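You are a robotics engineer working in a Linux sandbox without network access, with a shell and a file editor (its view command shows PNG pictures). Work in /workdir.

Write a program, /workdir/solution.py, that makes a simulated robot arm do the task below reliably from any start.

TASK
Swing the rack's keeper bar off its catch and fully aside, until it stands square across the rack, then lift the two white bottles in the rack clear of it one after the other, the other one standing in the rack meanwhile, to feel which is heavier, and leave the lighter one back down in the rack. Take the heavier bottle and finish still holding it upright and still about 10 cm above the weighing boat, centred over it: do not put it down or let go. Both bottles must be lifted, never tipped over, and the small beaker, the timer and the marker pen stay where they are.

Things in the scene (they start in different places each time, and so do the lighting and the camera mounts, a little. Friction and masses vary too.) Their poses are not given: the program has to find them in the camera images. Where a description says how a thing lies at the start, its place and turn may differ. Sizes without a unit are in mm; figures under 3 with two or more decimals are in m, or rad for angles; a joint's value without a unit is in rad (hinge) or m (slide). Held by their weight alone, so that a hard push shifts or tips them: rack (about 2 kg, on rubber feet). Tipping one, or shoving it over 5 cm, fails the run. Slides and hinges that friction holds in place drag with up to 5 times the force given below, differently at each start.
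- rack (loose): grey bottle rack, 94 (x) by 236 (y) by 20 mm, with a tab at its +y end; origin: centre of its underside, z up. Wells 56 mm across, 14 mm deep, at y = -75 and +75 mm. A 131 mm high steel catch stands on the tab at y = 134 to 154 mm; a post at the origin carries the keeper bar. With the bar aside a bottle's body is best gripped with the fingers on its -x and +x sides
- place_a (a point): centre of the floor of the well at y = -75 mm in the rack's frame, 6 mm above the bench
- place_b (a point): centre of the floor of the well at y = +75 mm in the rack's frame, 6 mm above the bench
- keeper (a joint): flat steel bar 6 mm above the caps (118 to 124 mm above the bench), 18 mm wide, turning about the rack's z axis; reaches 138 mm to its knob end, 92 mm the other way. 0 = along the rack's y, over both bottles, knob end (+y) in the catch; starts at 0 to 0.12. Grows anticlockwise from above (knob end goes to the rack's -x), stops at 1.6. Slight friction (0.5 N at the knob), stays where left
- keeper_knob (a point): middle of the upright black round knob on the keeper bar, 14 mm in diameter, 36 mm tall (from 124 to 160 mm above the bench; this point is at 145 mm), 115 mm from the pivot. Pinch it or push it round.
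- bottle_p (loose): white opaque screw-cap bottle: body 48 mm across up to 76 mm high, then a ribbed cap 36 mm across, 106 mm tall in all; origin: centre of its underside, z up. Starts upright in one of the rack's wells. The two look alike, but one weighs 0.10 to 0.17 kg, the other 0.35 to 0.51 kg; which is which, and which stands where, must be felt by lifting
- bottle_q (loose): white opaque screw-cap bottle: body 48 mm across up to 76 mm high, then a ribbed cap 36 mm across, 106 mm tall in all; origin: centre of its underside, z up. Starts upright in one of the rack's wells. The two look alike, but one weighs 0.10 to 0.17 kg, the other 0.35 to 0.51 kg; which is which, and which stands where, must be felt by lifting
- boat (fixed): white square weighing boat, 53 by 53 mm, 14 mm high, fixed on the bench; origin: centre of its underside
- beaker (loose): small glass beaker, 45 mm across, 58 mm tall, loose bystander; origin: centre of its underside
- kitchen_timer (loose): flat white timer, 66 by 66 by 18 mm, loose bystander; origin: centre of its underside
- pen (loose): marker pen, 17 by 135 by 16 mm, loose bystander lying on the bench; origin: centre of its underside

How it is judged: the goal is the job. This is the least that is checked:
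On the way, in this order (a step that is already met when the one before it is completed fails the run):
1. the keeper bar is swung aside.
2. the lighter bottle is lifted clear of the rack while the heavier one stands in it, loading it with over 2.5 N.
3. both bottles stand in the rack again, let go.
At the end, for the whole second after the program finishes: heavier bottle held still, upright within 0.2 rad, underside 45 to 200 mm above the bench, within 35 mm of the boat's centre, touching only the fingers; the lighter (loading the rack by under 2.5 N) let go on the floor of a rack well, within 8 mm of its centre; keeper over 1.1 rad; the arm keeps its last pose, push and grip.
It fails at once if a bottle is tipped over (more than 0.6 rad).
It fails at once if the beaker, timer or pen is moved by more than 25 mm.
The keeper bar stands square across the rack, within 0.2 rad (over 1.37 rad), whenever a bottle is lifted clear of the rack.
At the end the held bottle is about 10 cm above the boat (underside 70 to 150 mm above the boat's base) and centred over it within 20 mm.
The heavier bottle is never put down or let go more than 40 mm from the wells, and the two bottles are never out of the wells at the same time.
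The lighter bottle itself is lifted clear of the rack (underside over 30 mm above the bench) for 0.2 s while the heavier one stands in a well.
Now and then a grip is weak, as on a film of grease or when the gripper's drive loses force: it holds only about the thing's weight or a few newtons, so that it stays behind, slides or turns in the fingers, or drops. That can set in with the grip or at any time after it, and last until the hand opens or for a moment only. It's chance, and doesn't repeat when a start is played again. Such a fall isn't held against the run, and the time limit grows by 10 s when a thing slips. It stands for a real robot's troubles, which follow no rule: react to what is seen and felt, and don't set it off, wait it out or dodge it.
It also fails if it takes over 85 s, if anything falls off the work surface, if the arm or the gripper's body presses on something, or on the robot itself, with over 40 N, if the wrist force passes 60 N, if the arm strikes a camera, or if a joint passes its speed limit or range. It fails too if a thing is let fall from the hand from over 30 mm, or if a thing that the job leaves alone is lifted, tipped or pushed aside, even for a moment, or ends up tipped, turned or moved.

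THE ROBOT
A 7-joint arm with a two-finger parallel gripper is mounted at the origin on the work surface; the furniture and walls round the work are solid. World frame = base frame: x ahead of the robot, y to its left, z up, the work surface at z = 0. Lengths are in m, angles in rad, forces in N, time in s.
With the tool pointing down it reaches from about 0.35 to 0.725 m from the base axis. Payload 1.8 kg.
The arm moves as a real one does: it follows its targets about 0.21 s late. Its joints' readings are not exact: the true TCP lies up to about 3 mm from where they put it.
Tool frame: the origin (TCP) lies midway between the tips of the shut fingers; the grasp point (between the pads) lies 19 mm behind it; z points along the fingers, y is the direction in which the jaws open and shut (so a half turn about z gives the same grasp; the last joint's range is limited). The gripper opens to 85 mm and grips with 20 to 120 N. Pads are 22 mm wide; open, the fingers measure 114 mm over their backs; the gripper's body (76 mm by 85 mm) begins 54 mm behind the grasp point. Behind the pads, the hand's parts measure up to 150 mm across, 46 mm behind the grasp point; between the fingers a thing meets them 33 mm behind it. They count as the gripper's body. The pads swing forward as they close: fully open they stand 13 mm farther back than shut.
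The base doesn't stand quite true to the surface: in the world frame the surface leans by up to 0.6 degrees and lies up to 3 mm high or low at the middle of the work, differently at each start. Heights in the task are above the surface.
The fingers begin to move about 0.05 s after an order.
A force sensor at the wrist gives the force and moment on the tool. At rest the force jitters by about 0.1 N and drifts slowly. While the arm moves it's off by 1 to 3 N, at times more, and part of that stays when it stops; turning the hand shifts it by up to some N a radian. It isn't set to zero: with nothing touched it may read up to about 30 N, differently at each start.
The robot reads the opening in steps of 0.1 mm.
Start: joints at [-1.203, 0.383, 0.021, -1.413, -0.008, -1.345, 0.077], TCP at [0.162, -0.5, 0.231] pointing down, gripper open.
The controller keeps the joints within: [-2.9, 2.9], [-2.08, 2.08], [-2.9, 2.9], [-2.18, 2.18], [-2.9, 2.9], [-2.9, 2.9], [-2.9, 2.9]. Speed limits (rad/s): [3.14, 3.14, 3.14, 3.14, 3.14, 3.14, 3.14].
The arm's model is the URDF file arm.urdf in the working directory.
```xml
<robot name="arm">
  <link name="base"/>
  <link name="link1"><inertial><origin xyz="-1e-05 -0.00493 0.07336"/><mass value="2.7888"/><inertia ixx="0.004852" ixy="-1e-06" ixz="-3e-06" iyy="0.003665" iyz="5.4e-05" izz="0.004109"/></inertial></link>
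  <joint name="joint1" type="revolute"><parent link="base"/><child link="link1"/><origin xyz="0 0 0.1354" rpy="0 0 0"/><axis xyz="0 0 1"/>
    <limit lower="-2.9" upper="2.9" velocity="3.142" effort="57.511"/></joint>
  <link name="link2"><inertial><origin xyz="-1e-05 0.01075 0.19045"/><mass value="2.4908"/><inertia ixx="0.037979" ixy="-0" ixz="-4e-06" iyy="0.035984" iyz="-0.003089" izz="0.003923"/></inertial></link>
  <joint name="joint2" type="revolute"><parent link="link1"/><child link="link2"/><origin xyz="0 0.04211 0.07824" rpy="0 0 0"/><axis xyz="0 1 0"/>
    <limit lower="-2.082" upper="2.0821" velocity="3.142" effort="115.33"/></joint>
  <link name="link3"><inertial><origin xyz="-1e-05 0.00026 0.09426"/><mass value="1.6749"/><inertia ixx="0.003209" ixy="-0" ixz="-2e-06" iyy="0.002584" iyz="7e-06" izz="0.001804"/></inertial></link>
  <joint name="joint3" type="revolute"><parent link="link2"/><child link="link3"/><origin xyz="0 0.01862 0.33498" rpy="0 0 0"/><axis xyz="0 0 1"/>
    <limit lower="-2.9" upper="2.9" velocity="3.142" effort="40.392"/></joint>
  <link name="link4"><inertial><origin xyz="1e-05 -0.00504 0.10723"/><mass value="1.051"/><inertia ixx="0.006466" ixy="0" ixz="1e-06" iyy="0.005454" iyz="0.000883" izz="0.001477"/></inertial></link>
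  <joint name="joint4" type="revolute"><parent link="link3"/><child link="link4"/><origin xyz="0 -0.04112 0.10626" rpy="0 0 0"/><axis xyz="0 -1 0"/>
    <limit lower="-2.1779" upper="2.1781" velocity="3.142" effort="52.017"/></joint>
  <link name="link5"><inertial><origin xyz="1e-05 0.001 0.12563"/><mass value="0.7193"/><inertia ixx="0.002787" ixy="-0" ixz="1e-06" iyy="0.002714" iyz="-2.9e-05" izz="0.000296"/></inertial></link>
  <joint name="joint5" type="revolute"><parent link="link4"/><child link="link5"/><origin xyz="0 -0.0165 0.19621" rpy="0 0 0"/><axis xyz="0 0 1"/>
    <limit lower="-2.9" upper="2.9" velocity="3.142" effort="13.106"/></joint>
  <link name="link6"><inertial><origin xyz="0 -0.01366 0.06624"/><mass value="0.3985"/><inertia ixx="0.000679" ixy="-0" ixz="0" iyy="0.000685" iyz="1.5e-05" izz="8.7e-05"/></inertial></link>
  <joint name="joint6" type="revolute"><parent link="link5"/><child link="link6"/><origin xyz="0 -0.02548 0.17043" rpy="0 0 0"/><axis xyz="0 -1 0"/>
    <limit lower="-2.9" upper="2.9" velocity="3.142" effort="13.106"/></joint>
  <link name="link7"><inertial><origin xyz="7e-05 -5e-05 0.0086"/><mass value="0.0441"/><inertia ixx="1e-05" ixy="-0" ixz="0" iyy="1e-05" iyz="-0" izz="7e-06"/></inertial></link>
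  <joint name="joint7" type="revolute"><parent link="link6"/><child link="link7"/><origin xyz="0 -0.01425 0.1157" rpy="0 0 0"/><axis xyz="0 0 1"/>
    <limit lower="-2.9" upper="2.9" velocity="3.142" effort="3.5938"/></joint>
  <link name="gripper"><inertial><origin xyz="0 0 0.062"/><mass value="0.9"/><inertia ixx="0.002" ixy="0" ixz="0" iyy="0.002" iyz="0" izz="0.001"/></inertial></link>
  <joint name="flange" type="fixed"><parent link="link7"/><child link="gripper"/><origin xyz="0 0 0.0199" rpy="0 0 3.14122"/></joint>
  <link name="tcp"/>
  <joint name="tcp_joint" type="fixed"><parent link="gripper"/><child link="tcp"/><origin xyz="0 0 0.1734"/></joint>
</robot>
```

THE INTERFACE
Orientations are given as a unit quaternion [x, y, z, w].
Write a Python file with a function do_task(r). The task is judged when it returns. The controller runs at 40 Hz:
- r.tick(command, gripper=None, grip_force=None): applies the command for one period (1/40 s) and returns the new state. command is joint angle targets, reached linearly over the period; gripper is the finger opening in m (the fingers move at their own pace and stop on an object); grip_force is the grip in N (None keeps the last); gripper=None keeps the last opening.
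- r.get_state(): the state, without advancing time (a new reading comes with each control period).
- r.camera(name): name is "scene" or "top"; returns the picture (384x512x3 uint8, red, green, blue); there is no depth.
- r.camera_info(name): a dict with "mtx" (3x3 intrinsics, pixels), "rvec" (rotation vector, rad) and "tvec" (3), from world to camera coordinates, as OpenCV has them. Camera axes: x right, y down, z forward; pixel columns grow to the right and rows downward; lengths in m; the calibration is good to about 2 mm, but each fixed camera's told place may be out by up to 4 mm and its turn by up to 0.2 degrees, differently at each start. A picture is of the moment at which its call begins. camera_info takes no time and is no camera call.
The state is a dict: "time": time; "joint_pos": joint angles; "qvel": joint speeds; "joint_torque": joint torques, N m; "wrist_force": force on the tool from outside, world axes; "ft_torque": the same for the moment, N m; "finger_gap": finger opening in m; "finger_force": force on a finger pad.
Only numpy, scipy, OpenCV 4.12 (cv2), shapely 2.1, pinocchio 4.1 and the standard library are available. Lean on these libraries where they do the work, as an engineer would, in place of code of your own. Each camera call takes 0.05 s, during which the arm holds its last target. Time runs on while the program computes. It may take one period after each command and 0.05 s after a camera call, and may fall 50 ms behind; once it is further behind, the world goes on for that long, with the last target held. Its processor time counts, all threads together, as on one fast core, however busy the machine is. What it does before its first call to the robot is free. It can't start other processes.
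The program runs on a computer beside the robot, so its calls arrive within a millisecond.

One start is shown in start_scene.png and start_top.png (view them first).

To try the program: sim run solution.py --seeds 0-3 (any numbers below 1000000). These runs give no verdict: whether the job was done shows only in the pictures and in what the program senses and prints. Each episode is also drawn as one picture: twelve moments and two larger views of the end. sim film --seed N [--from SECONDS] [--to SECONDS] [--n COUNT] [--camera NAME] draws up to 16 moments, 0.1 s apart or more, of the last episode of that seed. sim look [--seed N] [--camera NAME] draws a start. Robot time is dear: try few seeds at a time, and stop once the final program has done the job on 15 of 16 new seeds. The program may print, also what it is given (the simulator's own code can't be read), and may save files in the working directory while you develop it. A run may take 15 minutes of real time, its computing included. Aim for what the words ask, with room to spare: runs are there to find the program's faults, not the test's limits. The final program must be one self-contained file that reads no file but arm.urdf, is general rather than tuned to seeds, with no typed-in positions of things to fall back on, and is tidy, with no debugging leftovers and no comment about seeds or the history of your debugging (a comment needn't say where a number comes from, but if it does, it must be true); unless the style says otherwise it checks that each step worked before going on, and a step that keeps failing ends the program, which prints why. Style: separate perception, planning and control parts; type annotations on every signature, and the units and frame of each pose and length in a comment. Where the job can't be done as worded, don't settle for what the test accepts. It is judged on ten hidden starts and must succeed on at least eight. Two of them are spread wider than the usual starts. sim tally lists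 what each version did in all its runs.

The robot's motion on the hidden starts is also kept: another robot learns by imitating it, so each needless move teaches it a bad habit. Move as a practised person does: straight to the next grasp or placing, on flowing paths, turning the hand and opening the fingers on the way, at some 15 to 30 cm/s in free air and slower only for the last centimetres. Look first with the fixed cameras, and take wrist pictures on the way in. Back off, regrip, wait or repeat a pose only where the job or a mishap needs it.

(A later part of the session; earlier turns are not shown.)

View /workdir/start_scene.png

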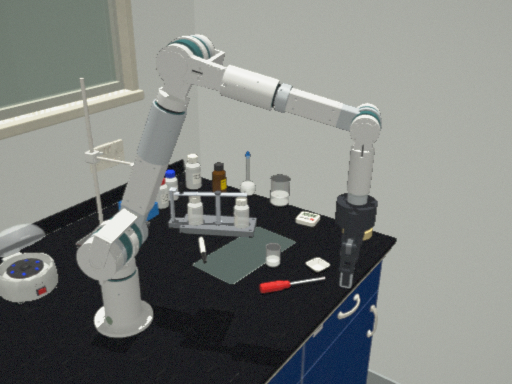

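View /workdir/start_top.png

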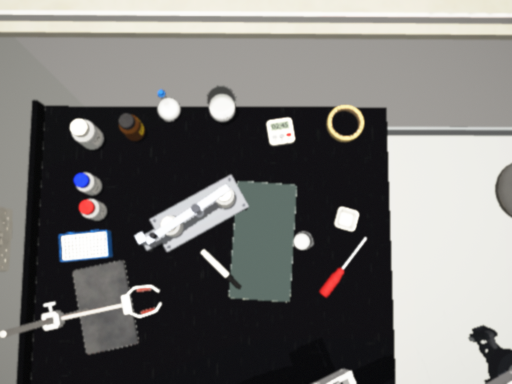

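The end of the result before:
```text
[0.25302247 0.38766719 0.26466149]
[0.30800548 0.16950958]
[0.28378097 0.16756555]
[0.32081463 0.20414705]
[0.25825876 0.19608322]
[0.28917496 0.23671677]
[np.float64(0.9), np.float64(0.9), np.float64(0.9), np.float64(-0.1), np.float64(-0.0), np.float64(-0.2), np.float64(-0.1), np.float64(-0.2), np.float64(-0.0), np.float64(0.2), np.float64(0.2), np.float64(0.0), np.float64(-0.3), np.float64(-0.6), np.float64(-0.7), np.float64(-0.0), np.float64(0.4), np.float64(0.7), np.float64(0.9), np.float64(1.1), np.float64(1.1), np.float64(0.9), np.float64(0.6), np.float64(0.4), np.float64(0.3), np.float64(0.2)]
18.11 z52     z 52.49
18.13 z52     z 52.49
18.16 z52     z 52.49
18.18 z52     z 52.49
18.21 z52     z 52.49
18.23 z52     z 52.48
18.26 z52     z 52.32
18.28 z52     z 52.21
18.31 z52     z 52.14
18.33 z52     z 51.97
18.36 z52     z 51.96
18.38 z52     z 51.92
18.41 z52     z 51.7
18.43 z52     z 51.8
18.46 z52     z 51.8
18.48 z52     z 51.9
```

```bash
cd /workdir; cat > solution.py <<'E'
"""Swing a rack's keeper bar aside, weigh its two bottles by hand, hold the heavier over a boat.

Units are m, rad, N and s throughout. Frames:
  world   the robot's base frame: x ahead, y left, z up, the bench at z = 0.
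  rack    origin at the centre of the rack's underside, +y towards the catch, z up.
  keeper  the rack frame turned about z by the keeper's angle; the knob lies on its +y axis.
A hand pose is [x, y, z, yaw, lean]: the TCP in the world frame (m), the heading of the jaws'
axis about world z (rad), and the hand's tilt about that axis (rad, 0 = pointing straight down).
"""
from __future__ import annotations

from dataclasses import dataclass
from typing import Any, Callable, Optional, Sequence

import cv2
import numpy as np
import pinocchio as pin
from scipy.ndimage import convolve1d, map_coordinates
from scipy.optimize import least_squares, lsq_linear
from shapely.geometry import LineString, Point

Array = np.ndarray
Leg = tuple[Array, float]  # a hand pose, and the speed (m/s) on the straight way to it

# The things. Lengths in m, in the rack or keeper frame; heights above the bench.
RACK_SIZE, RACK_TOP = (0.094, 0.236), 0.020
WELL_YS, WELL_FLOOR = (0.075, -0.075), 0.006
CATCH_Y, CATCH_TOP = 0.144, 0.131
BAR_ENDS, BAR_TOP = (-0.092, 0.138), 0.124
KNOB_Y, KNOB_WIDTH, KNOB_TOP = 0.115, 0.014, 0.160
BODY_WIDTH, CAP_WIDTH, BOTTLE_HEIGHT = 0.048, 0.036, 0.106
BOAT_SIZE, BOAT_TOP = (0.053, 0.053), 0.014
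KEEPER_STOP = 1.6  # rad

# The hand's work. Heights are of the TCP in the world frame (m).
KNOB_Z = 0.143  # fingertips beside the knob, above the catch
OVER_KNOB_Z = 0.182
OVER_BAR_Z = 0.140
GRASP_Z = 0.058  # pads on the bottle's body, palm clear of its cap
WEIGH_LIFT = 0.055  # m; clear of the rack even if the body has slid to the pads' tips
HOLD_HEIGHT = 0.112  # m, the bottle's underside above the bench at the end
KNOB_GAP, BOTTLE_GAP = 0.036, 0.076  # finger openings, m
KEEPER_GOAL, KEEPER_ENOUGH = 1.56, 1.46  # rad
GRIP, FIRM_GRIP = 35.0, 120.0  # N
FAST, BRISK, SLOW, CREEP = 0.28, 0.18, 0.09, 0.04  # m/s
TURN_RATE = 1.6  # rad/s
PERIOD = 1 / 40  # s
ATTEMPTS = 4


class TaskError(Exception):
    """A step has failed for good."""


@dataclass(frozen=True)
class Frame:
    """An upright frame on the bench: origin (m) and turn about z (rad) in the world frame."""

    x: float
    y: float
    yaw: float

    def to_world(self, local: Any) -> Array:
        """World coordinates (m) of points (..., 2 or 3) given in this frame (m)."""
        points = np.array(local, dtype=float)
        cos, sin = np.cos(self.yaw), np.sin(self.yaw)
        points[..., :2] = points[..., :2] @ [[cos, sin], [-sin, cos]] + [self.x, self.y]
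        return points

    def turned(self, angle: float) -> Frame:
        """This frame turned anticlockwise about its origin by angle (rad)."""
        return Frame(self.x, self.y, self.yaw + angle)

    def moved(self, x: float, y: float) -> Frame:
        """This frame shifted along its own axes by x, y (m)."""
        return Frame(*self.to_world([x, y]), self.yaw)

    def hand(self, x: float, y: float, z: float, lean: float = 0.0) -> Array:
        """The hand pose with the TCP at x, y, z (m) of this frame and the jaws along its x."""
        return np.r_[self.to_world([x, y, z]), self.yaw, lean]


# ----------------------------------------------------------------------------- perception

class View:
    """One picture of a calibrated camera, reduced to how pale (white or grey) each pixel is."""

    def __init__(self, image: Array, info: dict[str, Any]) -> None:
        rotation = cv2.Rodrigues(np.asarray(info["rvec"], dtype=float))[0]
        self.projection = np.asarray(info["mtx"]) @ np.c_[rotation, np.ravel(info["tvec"])]
        rgb = image.astype(np.float32)
        self.pale = rgb.min(axis=2) - np.maximum(rgb[..., 1] - rgb[..., 0], 0)

    def sample(self, points: Array) -> Array:
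        """Paleness (0 to 255) where the world points (..., 3; m) appear."""
        u, v, w = np.moveaxis(points @ self.projection[:, :3].T + self.projection[:, 3], -1, 0)
        return map_coordinates(self.pale, [v / w, u / w], order=1)

    def plan(self, corner: Frame, height: float, cell: float, count: int) -> Array:
        """The level plane at height (m) as count x count cells (m) along corner's x and y."""
        origin, along_x, along_y = corner.to_world(
            [[0, 0, height], [cell, 0, height], [0, cell, height]])
        plane = np.vstack([np.c_[along_x - origin, along_y - origin, origin], [0, 0, 1]])
        return cv2.warpPerspective(self.pale, self.projection @ plane, (count, count),
                                   flags=cv2.WARP_INVERSE_MAP | cv2.INTER_LINEAR)


WORKSPACE = Frame(0.5, 0.0, 0.0)  # middle of the arm's reach; a square metre round it is searched


def lattice(xs: Sequence[float], ys: Sequence[float], zs: Sequence[float]) -> Array:
    """All points (n, 3) with the given coordinates (m)."""
    return np.stack(np.meshgrid(xs, ys, zs, indexing="ij"), axis=-1).reshape(-1, 3)


def rectangle_guesses(view: View, size: tuple[float, float], height: float,
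                      contrast: float) -> list[Frame]:
    """Likeliest places of a pale rectangle of size (m) lying level at height (m)."""
    count = 260
    cell = size[0] / (2 * round(size[0] / 0.0076))  # m, about 3.8 mm
    found = []
    for yaw in np.arange(0, np.pi / 2, 0.014 / max(size) / 1.2):
        corner = WORKSPACE.turned(yaw).moved(-cell * count / 2, -cell * count / 2)
        plan = view.plan(corner, height, cell, count)
        rise_x = np.clip(cv2.Sobel(plan, -1, 1, 0, scale=0.25 / contrast), -1, 1)
        rise_y = np.clip(cv2.Sobel(plan, -1, 0, 1, scale=0.25 / contrast), -1, 1)
        for extent, turn in {size[::-1]: np.pi / 2, size: 0.0}.items():
            a, b = (round(length / cell / 2) for length in extent)
            side_x, side_y = cv2.blur(rise_x, (1, 2 * b - 1)), cv2.blur(rise_y, (2 * a - 1, 1))
            sides = [np.roll(side_x, a, 1), -np.roll(side_x, -a, 1),
                     np.roll(side_y, b, 0), -np.roll(side_y, -b, 0)]
            score = sum(sides) / 4 + np.minimum.reduce(sides)
            for _ in range(3):
                _, best, _, (u, v) = cv2.minMaxLoc(score)
                found.append((best, corner.moved(u * cell, v * cell).turned(turn)))
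                cv2.circle(score, (u, v), 8, -1, cv2.FILLED)
    guesses: list[Frame] = []
    for _, frame in sorted(found, key=lambda item: -item[0]):
        if all(np.hypot(frame.x - other.x, frame.y - other.y) > 0.03 for other in guesses):
            guesses.append(frame)
    return guesses[:4]


def fit_rectangle(view: View, frame: Frame, size: tuple[float, float],
                  height: float) -> tuple[float, Frame]:
    """Fit the rectangle to the edges near frame; returns the match (0 to 1) and its frame."""
    along = np.linspace(-0.72, 0.72, 13)
    normals = np.repeat([[1.0, 0, 0], [-1, 0, 0], [0, 1, 0], [0, -1, 0]], len(along), axis=0)
    outline = normals + np.tile(along, 4)[:, None] * normals[:, [1, 0, 2]]
    outline = outline * [size[0] / 2, size[1] / 2, 0] + [0, 0, height]
    # Unknowns: shift in x and y (mm), turn (mrad), and the bloom of the bright outline (mm).
    model = np.c_[normals[:, :2], np.cross(outline, normals)[:, 2], np.ones(len(outline))]
    reach = np.arange(-0.009, 0.0091, 0.0005)  # m, across the outline
    for _ in range(3):
        profiles = view.sample(frame.to_world(outline[:, None] + reach[:, None] * normals[:, None]))
        drop = profiles[:, :-6] - profiles[:, 6:]
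        weight = np.maximum(drop - 0.7 * drop.max(axis=1, keepdims=True), 0) + 1e-9
        offsets = 1e3 * weight @ reach[3:-3] / weight.sum(axis=1)
        seen = drop.max(axis=1) > 15
        fit = least_squares(lambda p: (model @ p - offsets) * seen, np.zeros(4), loss="cauchy")
        frame = frame.moved(*fit.x[:2] / 1e3).turned(fit.x[2] / 1e3)
    right_size = np.exp(-((fit.x[3] - 1.5) / 4) ** 2)
    return float(np.mean(seen * np.exp(-fit.fun ** 2)) * right_size), frame


def find_rectangle(view: View, name: str, size: tuple[float, float], height: float,
                   contrast: float) -> Frame:
    """The frame of the named pale rectangle of size (m) at height (m)."""
    match, frame = max((fit_rectangle(view, guess, size, height)
                        for guess in rectangle_guesses(view, size, height, contrast)),
                       key=lambda fit: fit[0])
    if match < 0.4:
        raise TaskError(f"the {name} is not to be seen")
    return frame


def find_rack(view: View) -> Frame:
    """The rack's frame; the tab and the catch mark its +y end."""
    plate = find_rectangle(view, "rack", RACK_SIZE, RACK_TOP, contrast=40)
    near = np.array([-0.005, 0, 0.005])
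    catch = lattice(near, CATCH_Y + near, [RACK_TOP, CATCH_TOP])
    return max(plate, plate.turned(-np.pi), key=lambda end: view.sample(end.to_world(catch)).mean())


def find_boat(view: View) -> Frame:
    """The weighing boat's frame."""
    return find_rectangle(view, "boat", BOAT_SIZE, BOAT_TOP, contrast=150)


def find_keeper(view: View, rack: Frame) -> float:
    """The keeper's angle (rad): a bright bar between darker flanks, with a black knob on it."""
    angles = np.arange(0, KEEPER_STOP + 0.005, 0.01)
    lengths = np.r_[-0.088:-0.02:0.004, 0.02:0.102:0.004]
    near = np.array([-0.003, 0, 0.003])
    parts = (lattice([-0.007, 0, 0.007], lengths, [BAR_TOP]),
             lattice([-0.012, 0.012], lengths, [BAR_TOP]),
             lattice(2 * near, [KNOB_Y - 0.014, KNOB_Y + 0.019], [BAR_TOP]),
             lattice(near, KNOB_Y + near, [BAR_TOP, (BAR_TOP + KNOB_TOP) / 2]))
    bar, flanks, beside_knob, knob = (
        view.sample(np.array([rack.turned(angle).to_world(part) for angle in angles])).mean(axis=1)
        for part in parts)
    return float(angles[np.argmax(2 * bar - flanks + 0.45 * beside_knob - 0.3 * knob)])


# ------------------------------------------------------------------------------- planning

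def trajectory(start: Array, legs: Sequence[Leg]) -> Array:
    """Hand poses, one a period, along the legs, with corners, start and stop rounded off."""
    poses = np.array([start] + [pose for pose, _ in legs])
    steps = np.diff(poses, axis=0)
    durations = np.maximum(np.linalg.norm(steps[:, :3], axis=1) / [speed for _, speed in legs],
                           np.abs(steps[:, 3:]).max(axis=1) / TURN_RATE)
    knots = np.r_[0, np.cumsum(durations + 1e-6)]
    half = 8  # periods over which a change of velocity is spread to either side
    times = np.arange(1 - half, knots[-1] / PERIOD + half) * PERIOD
    straight = np.column_stack([np.interp(times, knots, column) for column in poses.T])
    window = np.hanning(2 * half + 1)
    return convolve1d(straight, window / window.sum(), axis=0, mode="nearest")


PAD_LEAD = float(np.arcsin((KNOB_GAP - KNOB_WIDTH) / 2 / KNOB_Y))  # rad, hand ahead of pushed knob


def swing_legs(rack: Frame, angle: float) -> list[Leg]:
    """Down round the knob, which stands at angle (rad), and on to push it round with one pad."""
    # Close to the base the hand leans in over the pivot, which keeps the wrist farther out.
    distance = np.linalg.norm(rack.turned(KEEPER_GOAL).to_world([0, KNOB_Y]))
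    lean = np.interp(distance, [0.35, 0.45], [0.35, 0.0])
    keeper = rack.turned(angle)
    legs = [(keeper.hand(0, KNOB_Y, OVER_KNOB_Z + 0.015), FAST),
            (keeper.hand(0, KNOB_Y, KNOB_TOP + 0.005), BRISK), (keeper.hand(0, KNOB_Y, KNOB_Z), SLOW)]
    for share in np.linspace(0, 1, 25)[1:]:
        turned = keeper.turned(share * (KEEPER_GOAL + PAD_LEAD - angle))
        speed = np.interp(share, [0.05, 0.25, 0.85, 1], [0.06, 0.15, 0.15, 0.08])
        legs.append((turned.hand(0, KNOB_Y, KNOB_Z, share * lean), speed))
    return legs


def raised(pose: Array, z: float) -> Array:
    """The hand pose with its TCP at height z (m, world frame)."""
    return np.r_[pose[:2], z, pose[3:]]


def reach_legs(start: Array, rack: Frame, spot: Frame) -> list[Leg]:
    """From the hand pose start to the grasp of the bottle at spot, over the bar if need be."""
    legs: list[Leg] = []
    grasp = spot.hand(0, 0, GRASP_Z)
    way = grasp - start
    if np.linalg.norm(way[:2]) > 0.03:
        if start[2] < BAR_TOP:
            legs = [(raised(start, BAR_TOP - 0.012), BRISK),
                    (raised(start + 0.25 * way, OVER_BAR_Z), FAST),
                    (raised(start + 0.75 * way, OVER_BAR_Z), FAST),
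                    (raised(grasp, BAR_TOP - 0.012), BRISK)]
        else:
            legs = [(raised(start, max(start[2], OVER_KNOB_Z)), BRISK),
                    (raised(grasp, OVER_BAR_Z + 0.01), FAST)]
    return legs + [(raised(grasp, GRASP_Z + 0.02), BRISK), (grasp, SLOW)]


def carry_legs(start: Array, rack: Frame, other: Frame, boat: Frame, hang: float) -> list[Leg]:
    """From the hand pose start to above the boat, the bottle's underside hang (m) below the TCP.

    The bottle rises over whatever of the keeper, the catch and the other bottle is in its way.
    """
    keeper = rack.turned(KEEPER_GOAL)
    obstacles = [(LineString(keeper.to_world([[0, y] for y in BAR_ENDS])).buffer(0.01), CATCH_TOP),
                 (Point(keeper.to_world([0, KNOB_Y])).buffer(KNOB_WIDTH / 2), KNOB_TOP),
                 (Point(rack.to_world([0, CATCH_Y])).buffer(0.012), CATCH_TOP),
                 (Point(other.x, other.y).buffer(BODY_WIDTH / 2), WELL_FLOOR + BOTTLE_HEIGHT)]
    goal = np.r_[boat.x, boat.y, HOLD_HEIGHT + hang, start[3:]]
    line = LineString([start[:2], goal[:2]])
    crossings = [(line.intersection(shape.buffer(BODY_WIDTH / 2 + 0.02)), top)
                 for shape, top in obstacles]
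    crossings = [(part, top) for part, top in crossings if part.length > 0]
    if not crossings:
        return [(raised(start, max(start[2], goal[2] - 0.02)), BRISK), (goal, BRISK)]
    z = max(top for _, top in crossings) + 0.03 + hang
    past = max(line.project(Point(part.coords[-1]), normalized=True) for part, _ in crossings)
    return [(raised(start, z), BRISK), (raised(start + past * (goal - start), z), BRISK),
            (goal, BRISK)]


# -------------------------------------------------------------------------------- control

class Arm:
    """Drives the hand along Cartesian paths and reads its senses."""

    def __init__(self, robot: Any) -> None:
        self.model = pin.buildModelFromUrdf("arm.urdf")
        self.data = self.model.createData()
        self.tcp = self.model.getFrameId("tcp")
        self.robot = robot
        self.states = [robot.get_state()]
        self.joints = np.array(self.states[-1]["joint_pos"], dtype=float)  # last targets, rad
        self.upright = np.array([[0.0, 1, 0], [1, 0, 0], [0, 0, -1]])  # tool axes at yaw = 0
        self.target = np.zeros(5)  # hand pose last ordered
        self.target = self.pose()
        self.opening: Optional[float] = None  # m
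        self.grip_force = GRIP  # N

    def pose(self) -> Array:
        """The hand pose by the joints' readings, its yaw within half a turn of the target's."""
        pin.framesForwardKinematics(self.model, self.data, np.asarray(self.states[-1]["joint_pos"]))
        placement = self.data.oMf[self.tcp]
        lean, _, yaw = pin.rpy.matrixToRpy(placement.rotation @ self.upright.T)
        yaw += 2 * np.pi * round((self.target[3] - yaw) / (2 * np.pi))
        return np.r_[placement.translation, yaw, lean]

    def choose_jaw_side(self, poses: Array) -> None:
        """Of the two equal ways round for the jaws, take the nearer one that suits the last joint.

        poses (n, 5) are the hand poses to come; the target's yaw is restated to match them.
        """
        swing = np.arctan2(poses[:, 1], poses[:, 0]) - np.arctan2(self.target[1], self.target[0])

        def cost(half_turns: int) -> float:
            turn = poses[:, 3] - self.target[3] - half_turns * np.pi
            return abs(turn[0]) + 100 * max(np.abs(self.joints[6] + swing - turn).max() - 2.75, 0)

        half_turns = min(range(-3, 4), key=cost)
        self.upright = pin.rpy.rpyToMatrix(0, 0, half_turns * np.pi) @ self.upright
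        self.target[3] += half_turns * np.pi

    def solve(self, pose: Array) -> Array:
        """Joint targets (rad) for the hand pose, within the joints' ranges and speeds."""
        rotation = pin.rpy.rpyToMatrix(pose[4], 0, pose[3]) @ self.upright
        stride = np.array([2.4, 2.4, 1e-6, 2.4, 2.4, 2.4, 2.4]) * PERIOD  # the elbow stays on top
        low = np.maximum(self.model.lowerPositionLimit + 0.04, self.joints - stride)
        high = np.minimum(self.model.upperPositionLimit - 0.04, self.joints + stride)
        high[3] = min(high[3], -0.3)  # short of the stretched elbow
        weights = np.array([1, 1, 1, 0.05, 0.05, 0.05])  # at a limit the tilt gives way first
        joints = self.joints
        for _ in range(2):
            jacobian = pin.computeFrameJacobian(self.model, self.data, joints, self.tcp,
                                                pin.LOCAL_WORLD_ALIGNED)
            placement = pin.updateFramePlacement(self.model, self.data, self.tcp)
            error = np.r_[pose[:3] - placement.translation, pin.log3(rotation @ placement.rotation.T)]
            joints = joints + lsq_linear(weights[:, None] * jacobian, weights * error,
                                         (low - joints, high - joints), method="bvls").x
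        return joints

    def step(self, pose: Optional[Array] = None) -> None:
        """One control period towards the hand pose, or holding the last one."""
        if pose is not None:
            self.target = pose
            self.joints = self.solve(pose)
        self.states.append(self.robot.tick(self.joints, self.opening, self.grip_force))

    def move(self, legs: Sequence[Leg], stop: Callable[[], bool] = lambda: False,
             within: float = 0.0015) -> bool:
        """Go along the legs until the hand is within (m) of their end; False if stop cut it short."""
        for pose in trajectory(self.target, legs):
            self.step(pose)
            if stop():
                return False
        for _ in range(20):
            if np.linalg.norm((self.pose() - self.target)[:3]) < within:
                break
            self.step()
            if stop():
                return False
        return True

    def halt(self) -> None:
        """Stop where the hand is."""
        self.step(np.r_[self.pose()[:3], self.target[3:]])

    def wait(self, duration: float, stop: Callable[[], bool] = lambda: False) -> bool:
        """Hold the target for duration (s); False if stop cut it short."""
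        for _ in range(round(duration / PERIOD)):
            self.step()
            if stop():
                return False
        return True

    def recent(self, key: str, count: int = 1) -> Array:
        """Mean of the last count readings of the state's entry key."""
        return np.mean([state[key] for state in self.states[-count:]], axis=0)

    def gap(self) -> float:
        """The finger opening (m)."""
        return float(self.recent("finger_gap"))

    def upward_force(self, count: int = 1) -> float:
        """Mean upward force (N) on the tool over the last count periods, sensor offset included."""
        return float(self.recent("wrist_force", count)[2])

    def look(self) -> View:
        """A picture from the top camera."""
        return View(self.robot.camera("top"), self.robot.camera_info("top"))


class Job:
    """The steps of the task, each checked and repeated if it did not work."""

    def __init__(self, arm: Arm) -> None:
        self.arm = arm
        view = arm.look()
        rack, self.boat = find_rack(view), find_boat(view)
        angle = find_keeper(view, rack)
        arm.choose_jaw_side(np.array(
            [pose for pose, _ in swing_legs(rack, angle)]
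            + [rack.hand(0, y, GRASP_Z) for y in WELL_YS]))
        self.rack, self.keeper_angle = rack, angle
        self.wells = [rack.moved(0, y) for y in WELL_YS]
        self.lookout = arm.target.copy()  # hand pose from which the arm hides nothing
        self.unloaded = arm.upward_force()  # N, the reading with an empty hand

    def bumped(self) -> bool:
        """Whether the empty hand has come down on something."""
        return self.arm.upward_force(2) - self.unloaded > 10

    def slipped(self) -> bool:
        """Whether the bottle's body has left the pads."""
        return self.arm.gap() < BODY_WIDTH - 0.004

    def look_again(self) -> View:
        """Take the hand up and out of the camera's way, and find the rack and keeper anew."""
        arm = self.arm
        arm.move([(raised(arm.target, self.lookout[2]), BRISK), (self.lookout, FAST)], within=0.02)
        view = arm.look()
        seen = find_rack(view)
        turns = round((self.rack.yaw - seen.yaw) / (2 * np.pi))
        self.rack = seen.turned(2 * np.pi * turns)
        self.keeper_angle = find_keeper(view, self.rack)
        self.wells = [self.rack.moved(0, y) for y in WELL_YS]
        return view

    def swing_keeper(self) -> None:
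        """Push the knob round until the bar stands square across the rack."""
        arm = self.arm
        for _ in range(ATTEMPTS):
            arm.opening = KNOB_GAP
            if arm.move(swing_legs(self.rack, self.keeper_angle), self.bumped, within=0.004):
                x, y = arm.pose()[:2] - [self.rack.x, self.rack.y]
                turn = np.angle((x + 1j * y) / 1j / np.exp(1j * self.rack.yaw)) - PAD_LEAD
                print("turn", turn, arm.recent("finger_force", 16))
                if turn > KEEPER_ENOUGH and arm.recent("finger_force", 16) > 0.08:
                    return
            arm.halt()
            self.look_again()
            if self.keeper_angle > KEEPER_ENOUGH:
                return
        raise TaskError("the keeper bar does not swing aside")

    def grasp(self, spot: Frame) -> Optional[Frame]:
        """Grip the body of the bottle at spot; returns where it was felt to stand, or None."""
        arm = self.arm
        arm.opening, arm.grip_force = BOTTLE_GAP, GRIP
        if not arm.move(reach_legs(arm.target, self.rack, spot), self.bumped):
            arm.halt()
            return None
        arm.opening = 0.0
        arm.wait(0.1)
        self.unloaded, moment = arm.upward_force(8), arm.recent("ft_torque", 4)
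        first = len(arm.states)
        arm.wait(1.0, lambda: arm.recent("finger_force") > 5 or self.slipped()
                 or abs(arm.gap() - arm.recent("finger_gap", 3)) < 0.0002)
        closing = arm.states[first:]
        arm.wait(0.05)
        if abs(arm.gap() - BODY_WIDTH) > 0.004:
            return None
        # A bottle that is off centre meets one pad early, and twists the wrist to that side.
        early = [state for state in closing
                 if state["finger_force"] > 0.02 and state["finger_gap"] > BODY_WIDTH + 0.001]
        offset = 0.0
        if early:
            twist = np.sum([state["ft_torque"] - moment for state in early], axis=0)
            side = -np.sign(twist[:2] @ [-np.sin(spot.yaw), np.cos(spot.yaw)])
            offset = side * min((early[0]["finger_gap"] - BODY_WIDTH) / 2, 0.01)
            print("offset", offset, twist, [(round(s["finger_gap"]*1e3,1), round(s["finger_force"],2)) for s in closing])
        return spot.moved(offset, 0)

    def set_down(self, well: Frame) -> None:
        """Lower the bottle onto the floor of the well and let go."""
        arm = self.arm

        def landed() -> bool:
            return arm.upward_force(2) - self.unloaded > 3

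        if arm.gap() > CAP_WIDTH / 2:
            by_cap = self.slipped()
            floor_z = GRASP_Z + (0.02 if by_cap else 0)
            for x, y in ((0, 0), (0.003, 0), (-0.003, 0), (0, 0.003), (0, -0.003), (0, 0)):
                slow_z = min(arm.target[2] + 0.004, floor_z + 0.025)
                if not arm.move([(well.hand(x, y, slow_z), CREEP if by_cap else SLOW),
                                 (well.hand(x, y, floor_z), CREEP)], landed):
                    arm.halt()
                if by_cap or not 0.010 < arm.pose()[2] - GRASP_Z < RACK_TOP - WELL_FLOOR + 0.003:
                    break
        arm.opening = BOTTLE_GAP
        arm.wait(0.6, lambda: arm.gap() > BODY_WIDTH + 0.008)

    def lift(self, index: int, weigh: bool) -> float:
        """Take the bottle out of the well index; returns its weight (N)."""
        arm = self.arm
        for _ in range(ATTEMPTS):
            felt = self.grasp(self.wells[index])
            if felt is None:
                arm.opening = BOTTLE_GAP
                arm.wait(0.3)
                self.look_again()
                continue
            shift = np.array([felt.x - self.wells[index].x, felt.y - self.wells[index].y])
            self.wells = [Frame(w.x + shift[0], w.y + shift[1], w.yaw) for w in self.wells]
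            if not weigh:
                return 0.0
            if (arm.move([(felt.hand(0, 0, GRASP_Z + 0.015), SLOW),
                          (felt.hand(0, 0, GRASP_Z + WEIGH_LIFT), BRISK)], self.slipped)
                    and arm.wait(0.35, self.slipped)):
                return self.unloaded - arm.upward_force(14)
            print("the bottle slipped; taking it again")
            arm.halt()
            self.set_down(felt)
        raise TaskError("the bottle cannot be lifted")

    def run(self) -> None:
        """The whole task."""
        arm = self.arm
        self.swing_keeper()
        weights = [self.lift(0, True)]
        self.set_down(self.wells[0])
        weights.append(self.lift(1, True))
        print(f"weights: {weights[0]:.2f} N, {weights[1]:.2f} N")
        heavy = int(np.argmax(weights))
        if heavy == 0:
            self.set_down(self.wells[1])
            self.lift(0, False)
        ok = arm.move(carry_legs(arm.target, self.rack, self.wells[1 - heavy], self.boat,
                                 GRASP_Z - WELL_FLOOR), self.slipped) and arm.wait(0.25, self.slipped)
        print("done", ok, arm.gap(), self.unloaded - arm.upward_force(10))


def do_task(r: Any) -> None:
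    """Do the task with the robot r, or print why it could not be done."""
    cv2.setNumThreads(1)
    try:
        Job(Arm(r)).run()
    except TaskError as error:
        print(f"giving up: {error}")
E
cat > dev/wrap.py <<'E'

import pickle as _pk, time as _t, sys as _sys
_do=do_task
class _R:
    def __init__(s,r): s.r=r; s.log=[]; s.pics=[]
    def get_state(s): return s.r.get_state()
    def camera(s,n):
        im=s.r.camera(n); s.pics.append((n,im,s.r.camera_info(n))); return im
    def camera_info(s,n): return s.r.camera_info(n)
    def tick(s,q,g=None,f=None):
        fr=_sys._getframe(1); arm=fr.f_locals['self']; tag=''
        while fr:
            if isinstance(fr.f_locals.get('self'),Job): s.job=fr.f_locals['self']; tag=fr.f_code.co_name; break
            fr=fr.f_back
        g,f=_fault(s,tag,arm,g,f)
        st=s.r.tick(q,g,f); s.log.append(dict(st,cmd=arm.target[:4].copy(),q=np.array(q),tag=tag,g=g or 0)); s.arm=arm; return st
def _fault(s,tag,arm,g,f): return g,f
#FAULT
def do_task(r):
    R=_R(r)
    try: _do(R)
    finally:
        a=R.arm
        for l in R.log:
            a.states=[l]; a.target=np.r_[l['cmd'],0]; l['tcp']=a.pose()[:4]
        n='dev/logs/%d.pkl'%(_t.time_ns()//10**6%10**8); k=R.job.rack
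        _pk.dump((R.log,k.yaw),open(n,'wb')); _pk.dump(R.pics,open(n+'p','wb')); print(n,'rack %.3f %.3f %.2f'%(k.x,k.y,k.yaw))
E
mkdir -p dev/logs; cat > dev/go.sh <<'E'
cd /workdir; cat solution.py dev/wrap.py > dev/x.py; sim run dev/x.py --seeds $1 | sed 's/np.float64//g; s/peaks (.*limit)//'
E
sh dev/go.sh 0-1
```

```text
seed 0: ran (24.57 s, 0.12 s of it while the program computed)
  : {'wrist_N': 6.76, 'joint_speed': 0.56}
  printed:
    turn 1.530346869774352 0.6465064489748329
    offset -0.002078 [-0.19385291  0.56639919 -0.0130289 ] [(66.8, 0.0), (63.2, 0.0), (59.6, 0.0), (55.9, 0.0), (52.2, 0.69), (48.4, 0.71), (47.0, 38.18)]
    weights: 4.81 N, 1.12 N
    done True 0.046846 4.27855573313583
    dev/logs/18081091.pkl rack 0.593 0.121 0.16
seed 1: ran (23.23 s, 0.18 s of it while the program computed)
  : {'wrist_N': 6.83, 'joint_speed': 0.58}
  printed:
    turn 1.5382893680781335 0.304455152945593
    weights: 4.31 N, 1.20 N
    done True 0.046728 4.146627421254206
    dev/logs/18079430.pkl rack 0.563 0.013 0.25
seed 0 drawn, picture: /workdir/pics/film_24_0.png
seed 1 drawn, picture: /workdir/pics/film_24_1.png
2 run
```

```bash
cd /workdir; python dev/plot.py dev/logs/18081091.pkl
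```

View /workdir/pics/plot.png

View /workdir/pics/film_24_0.png

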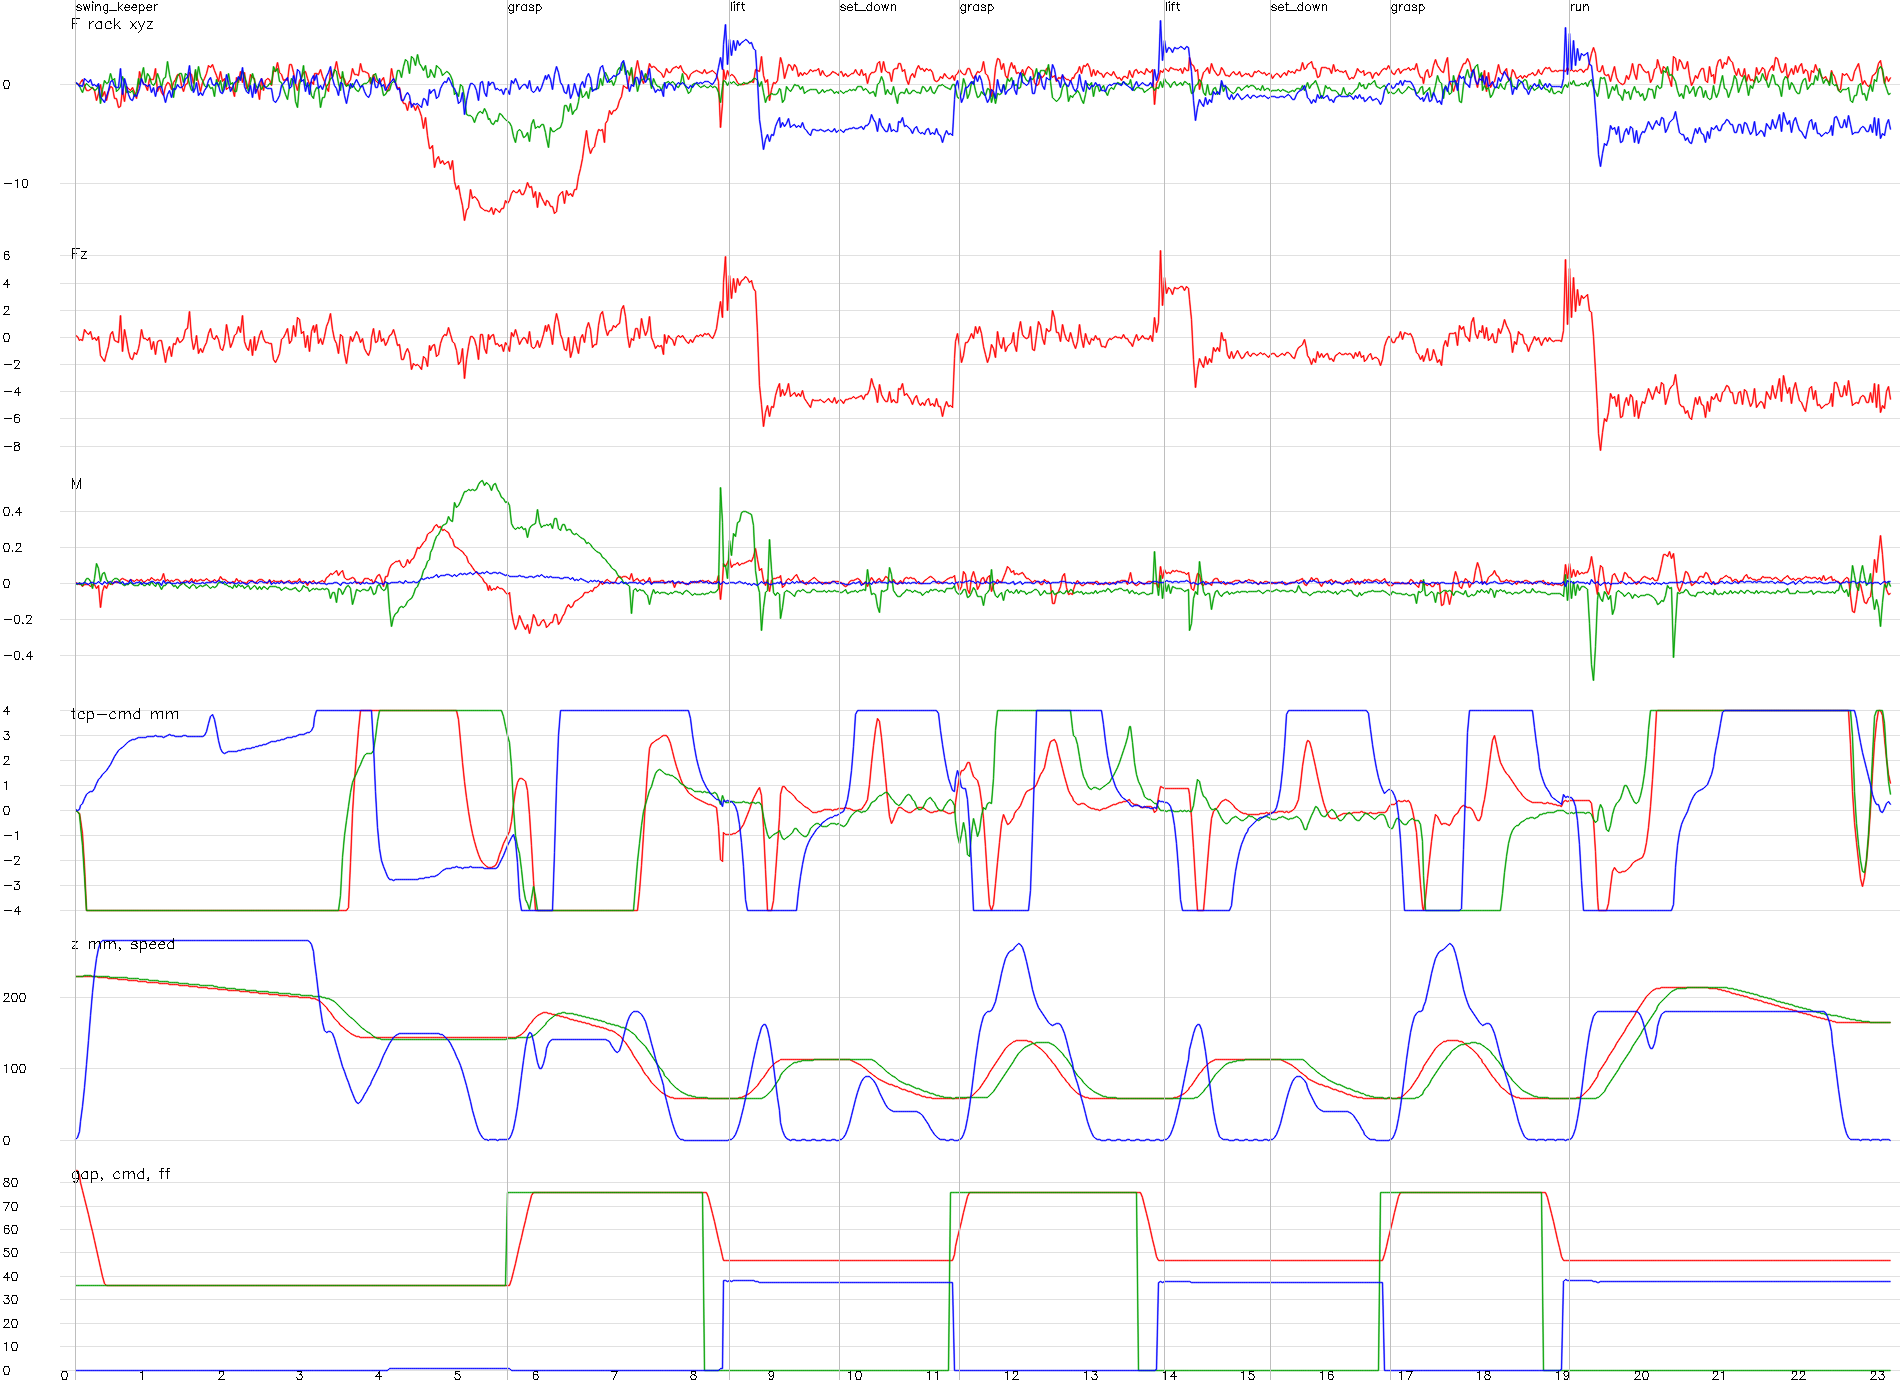

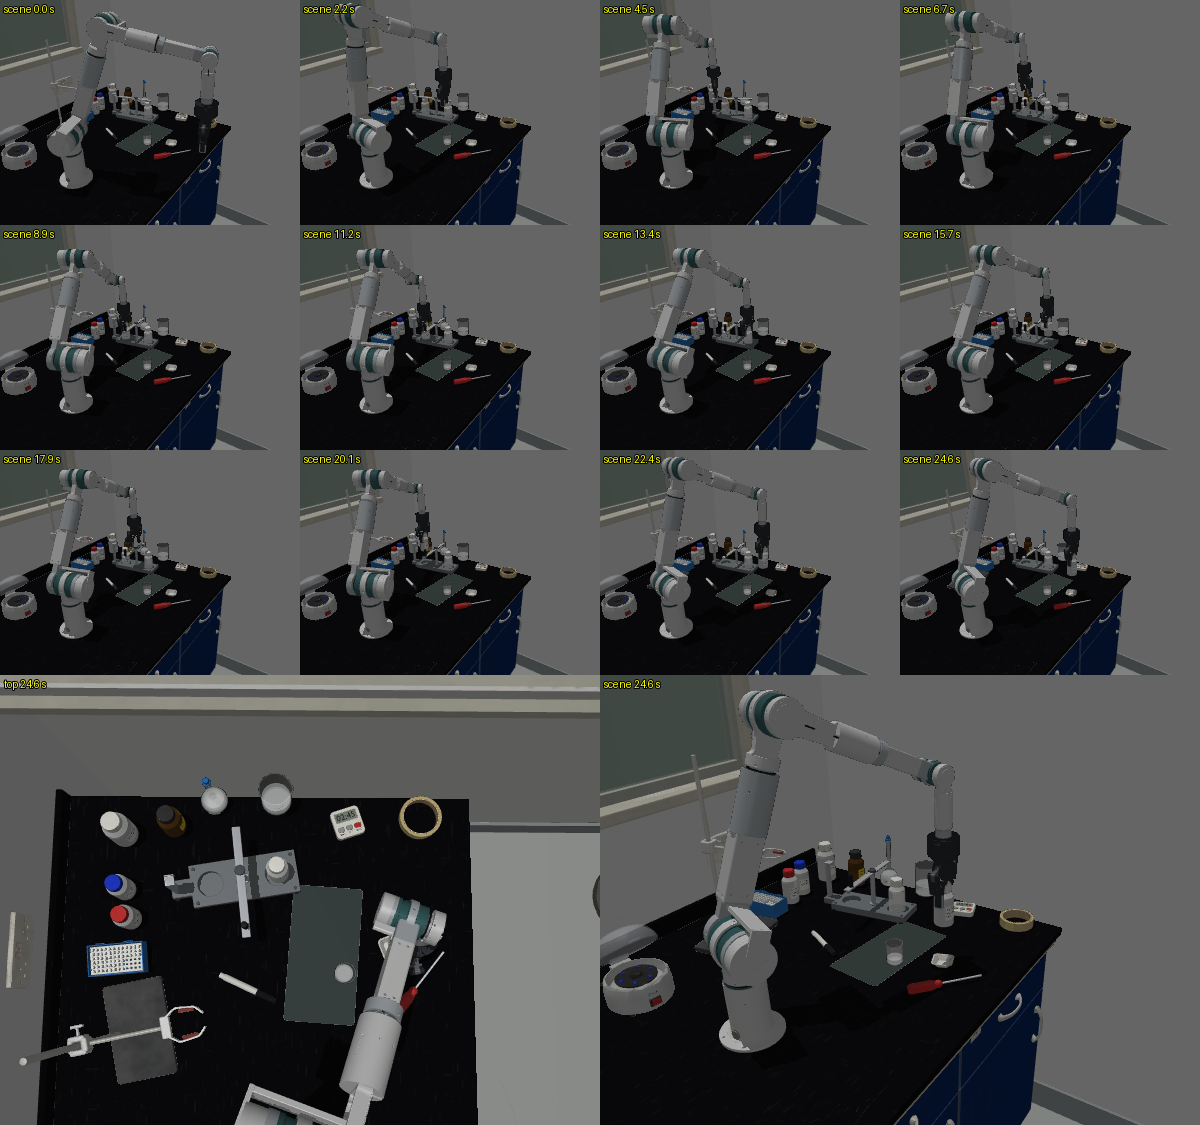

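```bash
cd /workdir; python - <<'E'
s=open('solution.py').read()
s=s.replace('''        return [(raised(start, max(start[2], goal[2] - 0.02)), BRISK), (goal, BRISK)]
''','''        return eased([(raised(start, max(start[2], goal[2] - 0.02)), BRISK), (goal, CARRY)])
''').replace('''    return [(raised(start, z), BRISK), (raised(start + past * (goal - start), z), BRISK),
            (goal, BRISK)]
''','''    return eased([(raised(start, z), BRISK), (raised(start + past * (goal - start), z), CARRY),
                  (goal, CARRY)])
''').replace('''def reach_legs''','''def eased(legs: list[Leg]) -> list[Leg]:
    """The legs (two or more) with the last one slowing over its final centimetres."""
    (before, _), (goal, speed) = legs[-2:]
    length = np.linalg.norm((goal - before)[:3]) + 1e-9
    return legs[:-1] + [(goal + (before - goal) * min(left / length, 1), share * speed)
                        for left, share in ((0.04, 1), (0.018, 0.7), (0.005, 0.4), (0, 0.18))]


def reach_legs''').replace("FAST, BRISK, SLOW, CREEP = 0.28, 0.18,","FAST, CARRY, BRISK, SLOW, CREEP = 0.28, 0.22, 0.18,")
s=s.replace("return arm.upward_force(2) - self.unloaded > 3\n","return arm.upward_force(2) - self.unloaded > 2.5 or arm.pose()[2] < floor_z + 0.0005\n")
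s=s.replace("(well.hand(x, y, floor_z), CREEP)]","(well.hand(x, y, floor_z - 0.002), CREEP)]")
open('solution.py','w').write(s)
E
sh dev/go.sh 6-13
```

```text
seed 6: ran (21.04 s, 0.19 s of it while the program computed)
  : {'wrist_N': 6.28, 'joint_speed': 0.53}
  printed:
    turn 1.5288905790397067 0.42346218426246196
    the bottle slipped; taking it again
    weights: 1.10 N, 4.41 N
    done True 0.046846 3.937502308020374
    dev/logs/18155199.pkl rack 0.589 0.147 -0.08
seed 7: ran (23.8 s, 0.17 s of it while the program computed)
  : {'wrist_N': 6.81, 'joint_speed': 0.56}
  printed:
    turn 1.5319775950738952 1.2174733285792172
    offset -0.002078 [ 0.00050328  0.0293993  -0.00167437] [(66.8, 0.0), (63.2, 0.0), (59.6, 0.0), (55.9, 0.0), (52.2, 0.15), (48.4, 0.0), (46.8, 36.62)]
    weights: 4.30 N, 1.35 N
    offset 0.002078 [-0.00336354 -0.52228524  0.0088451 ] [(66.8, 0.0), (63.2, 0.0), (59.6, 0.0), (55.9, 0.0), (52.2, 2.39), (48.4, 0.45), (46.8, 37.64)]
    done True 0.046846 3.81754375494339
    dev/logs/18141268.pkl rack 0.556 -0.012 -0.12
seed 8: ran (21.76 s, 0.16 s of it while the program computed)
  : {'wrist_N': 5.85, 'joint_speed': 0.58}
  printed:
    turn 1.5284803744723272 0.48903063987381756
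    the bottle slipped; taking it again
    weights: 1.05 N, 4.06 N
    done True 0.04661 4.0693319510975705
    dev/logs/18167810.pkl rack 0.560 0.171 0.59
seed 9: ran (17.97 s, 0.29 s of it while the program computed)
  : {'wrist_N': 7.87, 'joint_speed': 0.57}
  printed:
    turn 1.533979642278267 1.035324465483427
    offset -0.003965999999999997 [ 0.06176878  0.15905425 -0.01085538] [(66.8, 0.0), (63.2, 0.0), (59.6, 0.0), (55.9, 0.34), (52.2, 0.05), (48.4, 2.01), (46.8, 36.16)]
    weights: 1.08 N, 3.96 N
    done True 0.046728 4.041827101045134
    dev/logs/18141609.pkl rack 0.524 -0.074 -0.29
seed 10: ran (25.16 s, 0.26 s of it while the program computed)
  : {'wrist_N': 7.97, 'joint_speed': 0.51}
  printed:
    turn 1.5283069141706334 0.8149769820738584
    the bottle slipped; taking it again
    weights: 3.99 N, 0.73 N
    done True 0.046846 3.357667580492211
    dev/logs/18187809.pkl rack 0.543 -0.064 -0.68
seed 11: ran (19.46 s, 0.26 s of it while the program computed)
  : {'wrist_N': 6.99, 'joint_speed': 0.58}
  printed:
    turn 1.5398657327019698 0.7625569228548557
    offset 0.002078 [-0.03780101 -0.10233234  0.00177037] [(66.8, 0.0), (63.2, 0.0), (59.6, 0.0), (55.9, 0.01), (52.2, 0.3), (48.4, 0.17), (46.6, 36.75)]
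    offset 0.002078 [-0.03976187 -0.08733227 -0.00317152] [(66.8, 0.0), (63.2, 0.0), (59.6, 0.0), (55.9, 0.0), (52.2, 0.55), (48.4, 0.0), (46.6, 37.39)]
    weights: 1.16 N, 3.45 N
    done True 0.04661 3.9855510677334505
    dev/logs/18165576.pkl rack 0.457 0.096 -0.46
seed 12: ran (24.03 s, 0.21 s of it while the program computed)
  : {'wrist_N': 7.25, 'joint_speed': 0.55}
  printed:
    turn 1.5309841520183851 0.600778239313513
    weights: 4.46 N, 1.32 N
    done True 0.04661 5.287256872174322
    dev/logs/18191609.pkl rack 0.624 0.001 -0.07
seed 13: ran (24.18 s, 0.18 s of it while the program computed)
  : {'wrist_N': 6.62, 'joint_speed': 0.55}
  printed:
    turn 1.5339065689831046 0.4277844645548612
    offset -0.002078 [-0.014352    0.51658965 -0.01424652] [(66.8, 0.0), (63.2, 0.0), (59.6, 0.0), (55.9, 0.0), (52.2, 0.82), (48.4, 1.24), (46.7, 37.85)]
    weights: 3.96 N, 1.64 N
    done True 0.046728 3.8934860694198172
    dev/logs/18198368.pkl rack 0.615 -0.006 -0.15
seed 6 drawn, picture: /workdir/pics/film_32_6.png
seed 7 drawn, picture: /workdir/pics/film_32_7.png
seed 8 drawn, picture: /workdir/pics/film_32_8.png
seed 9 drawn, picture: /workdir/pics/film_32_9.png
seed 10 drawn, picture: /workdir/pics/film_32_10.png
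seed 11 drawn, picture: /workdir/pics/film_32_11.png
seed 12 drawn, picture: /workdir/pics/film_32_12.png
seed 13 drawn, picture: /workdir/pics/film_32_13.png
8 run
```

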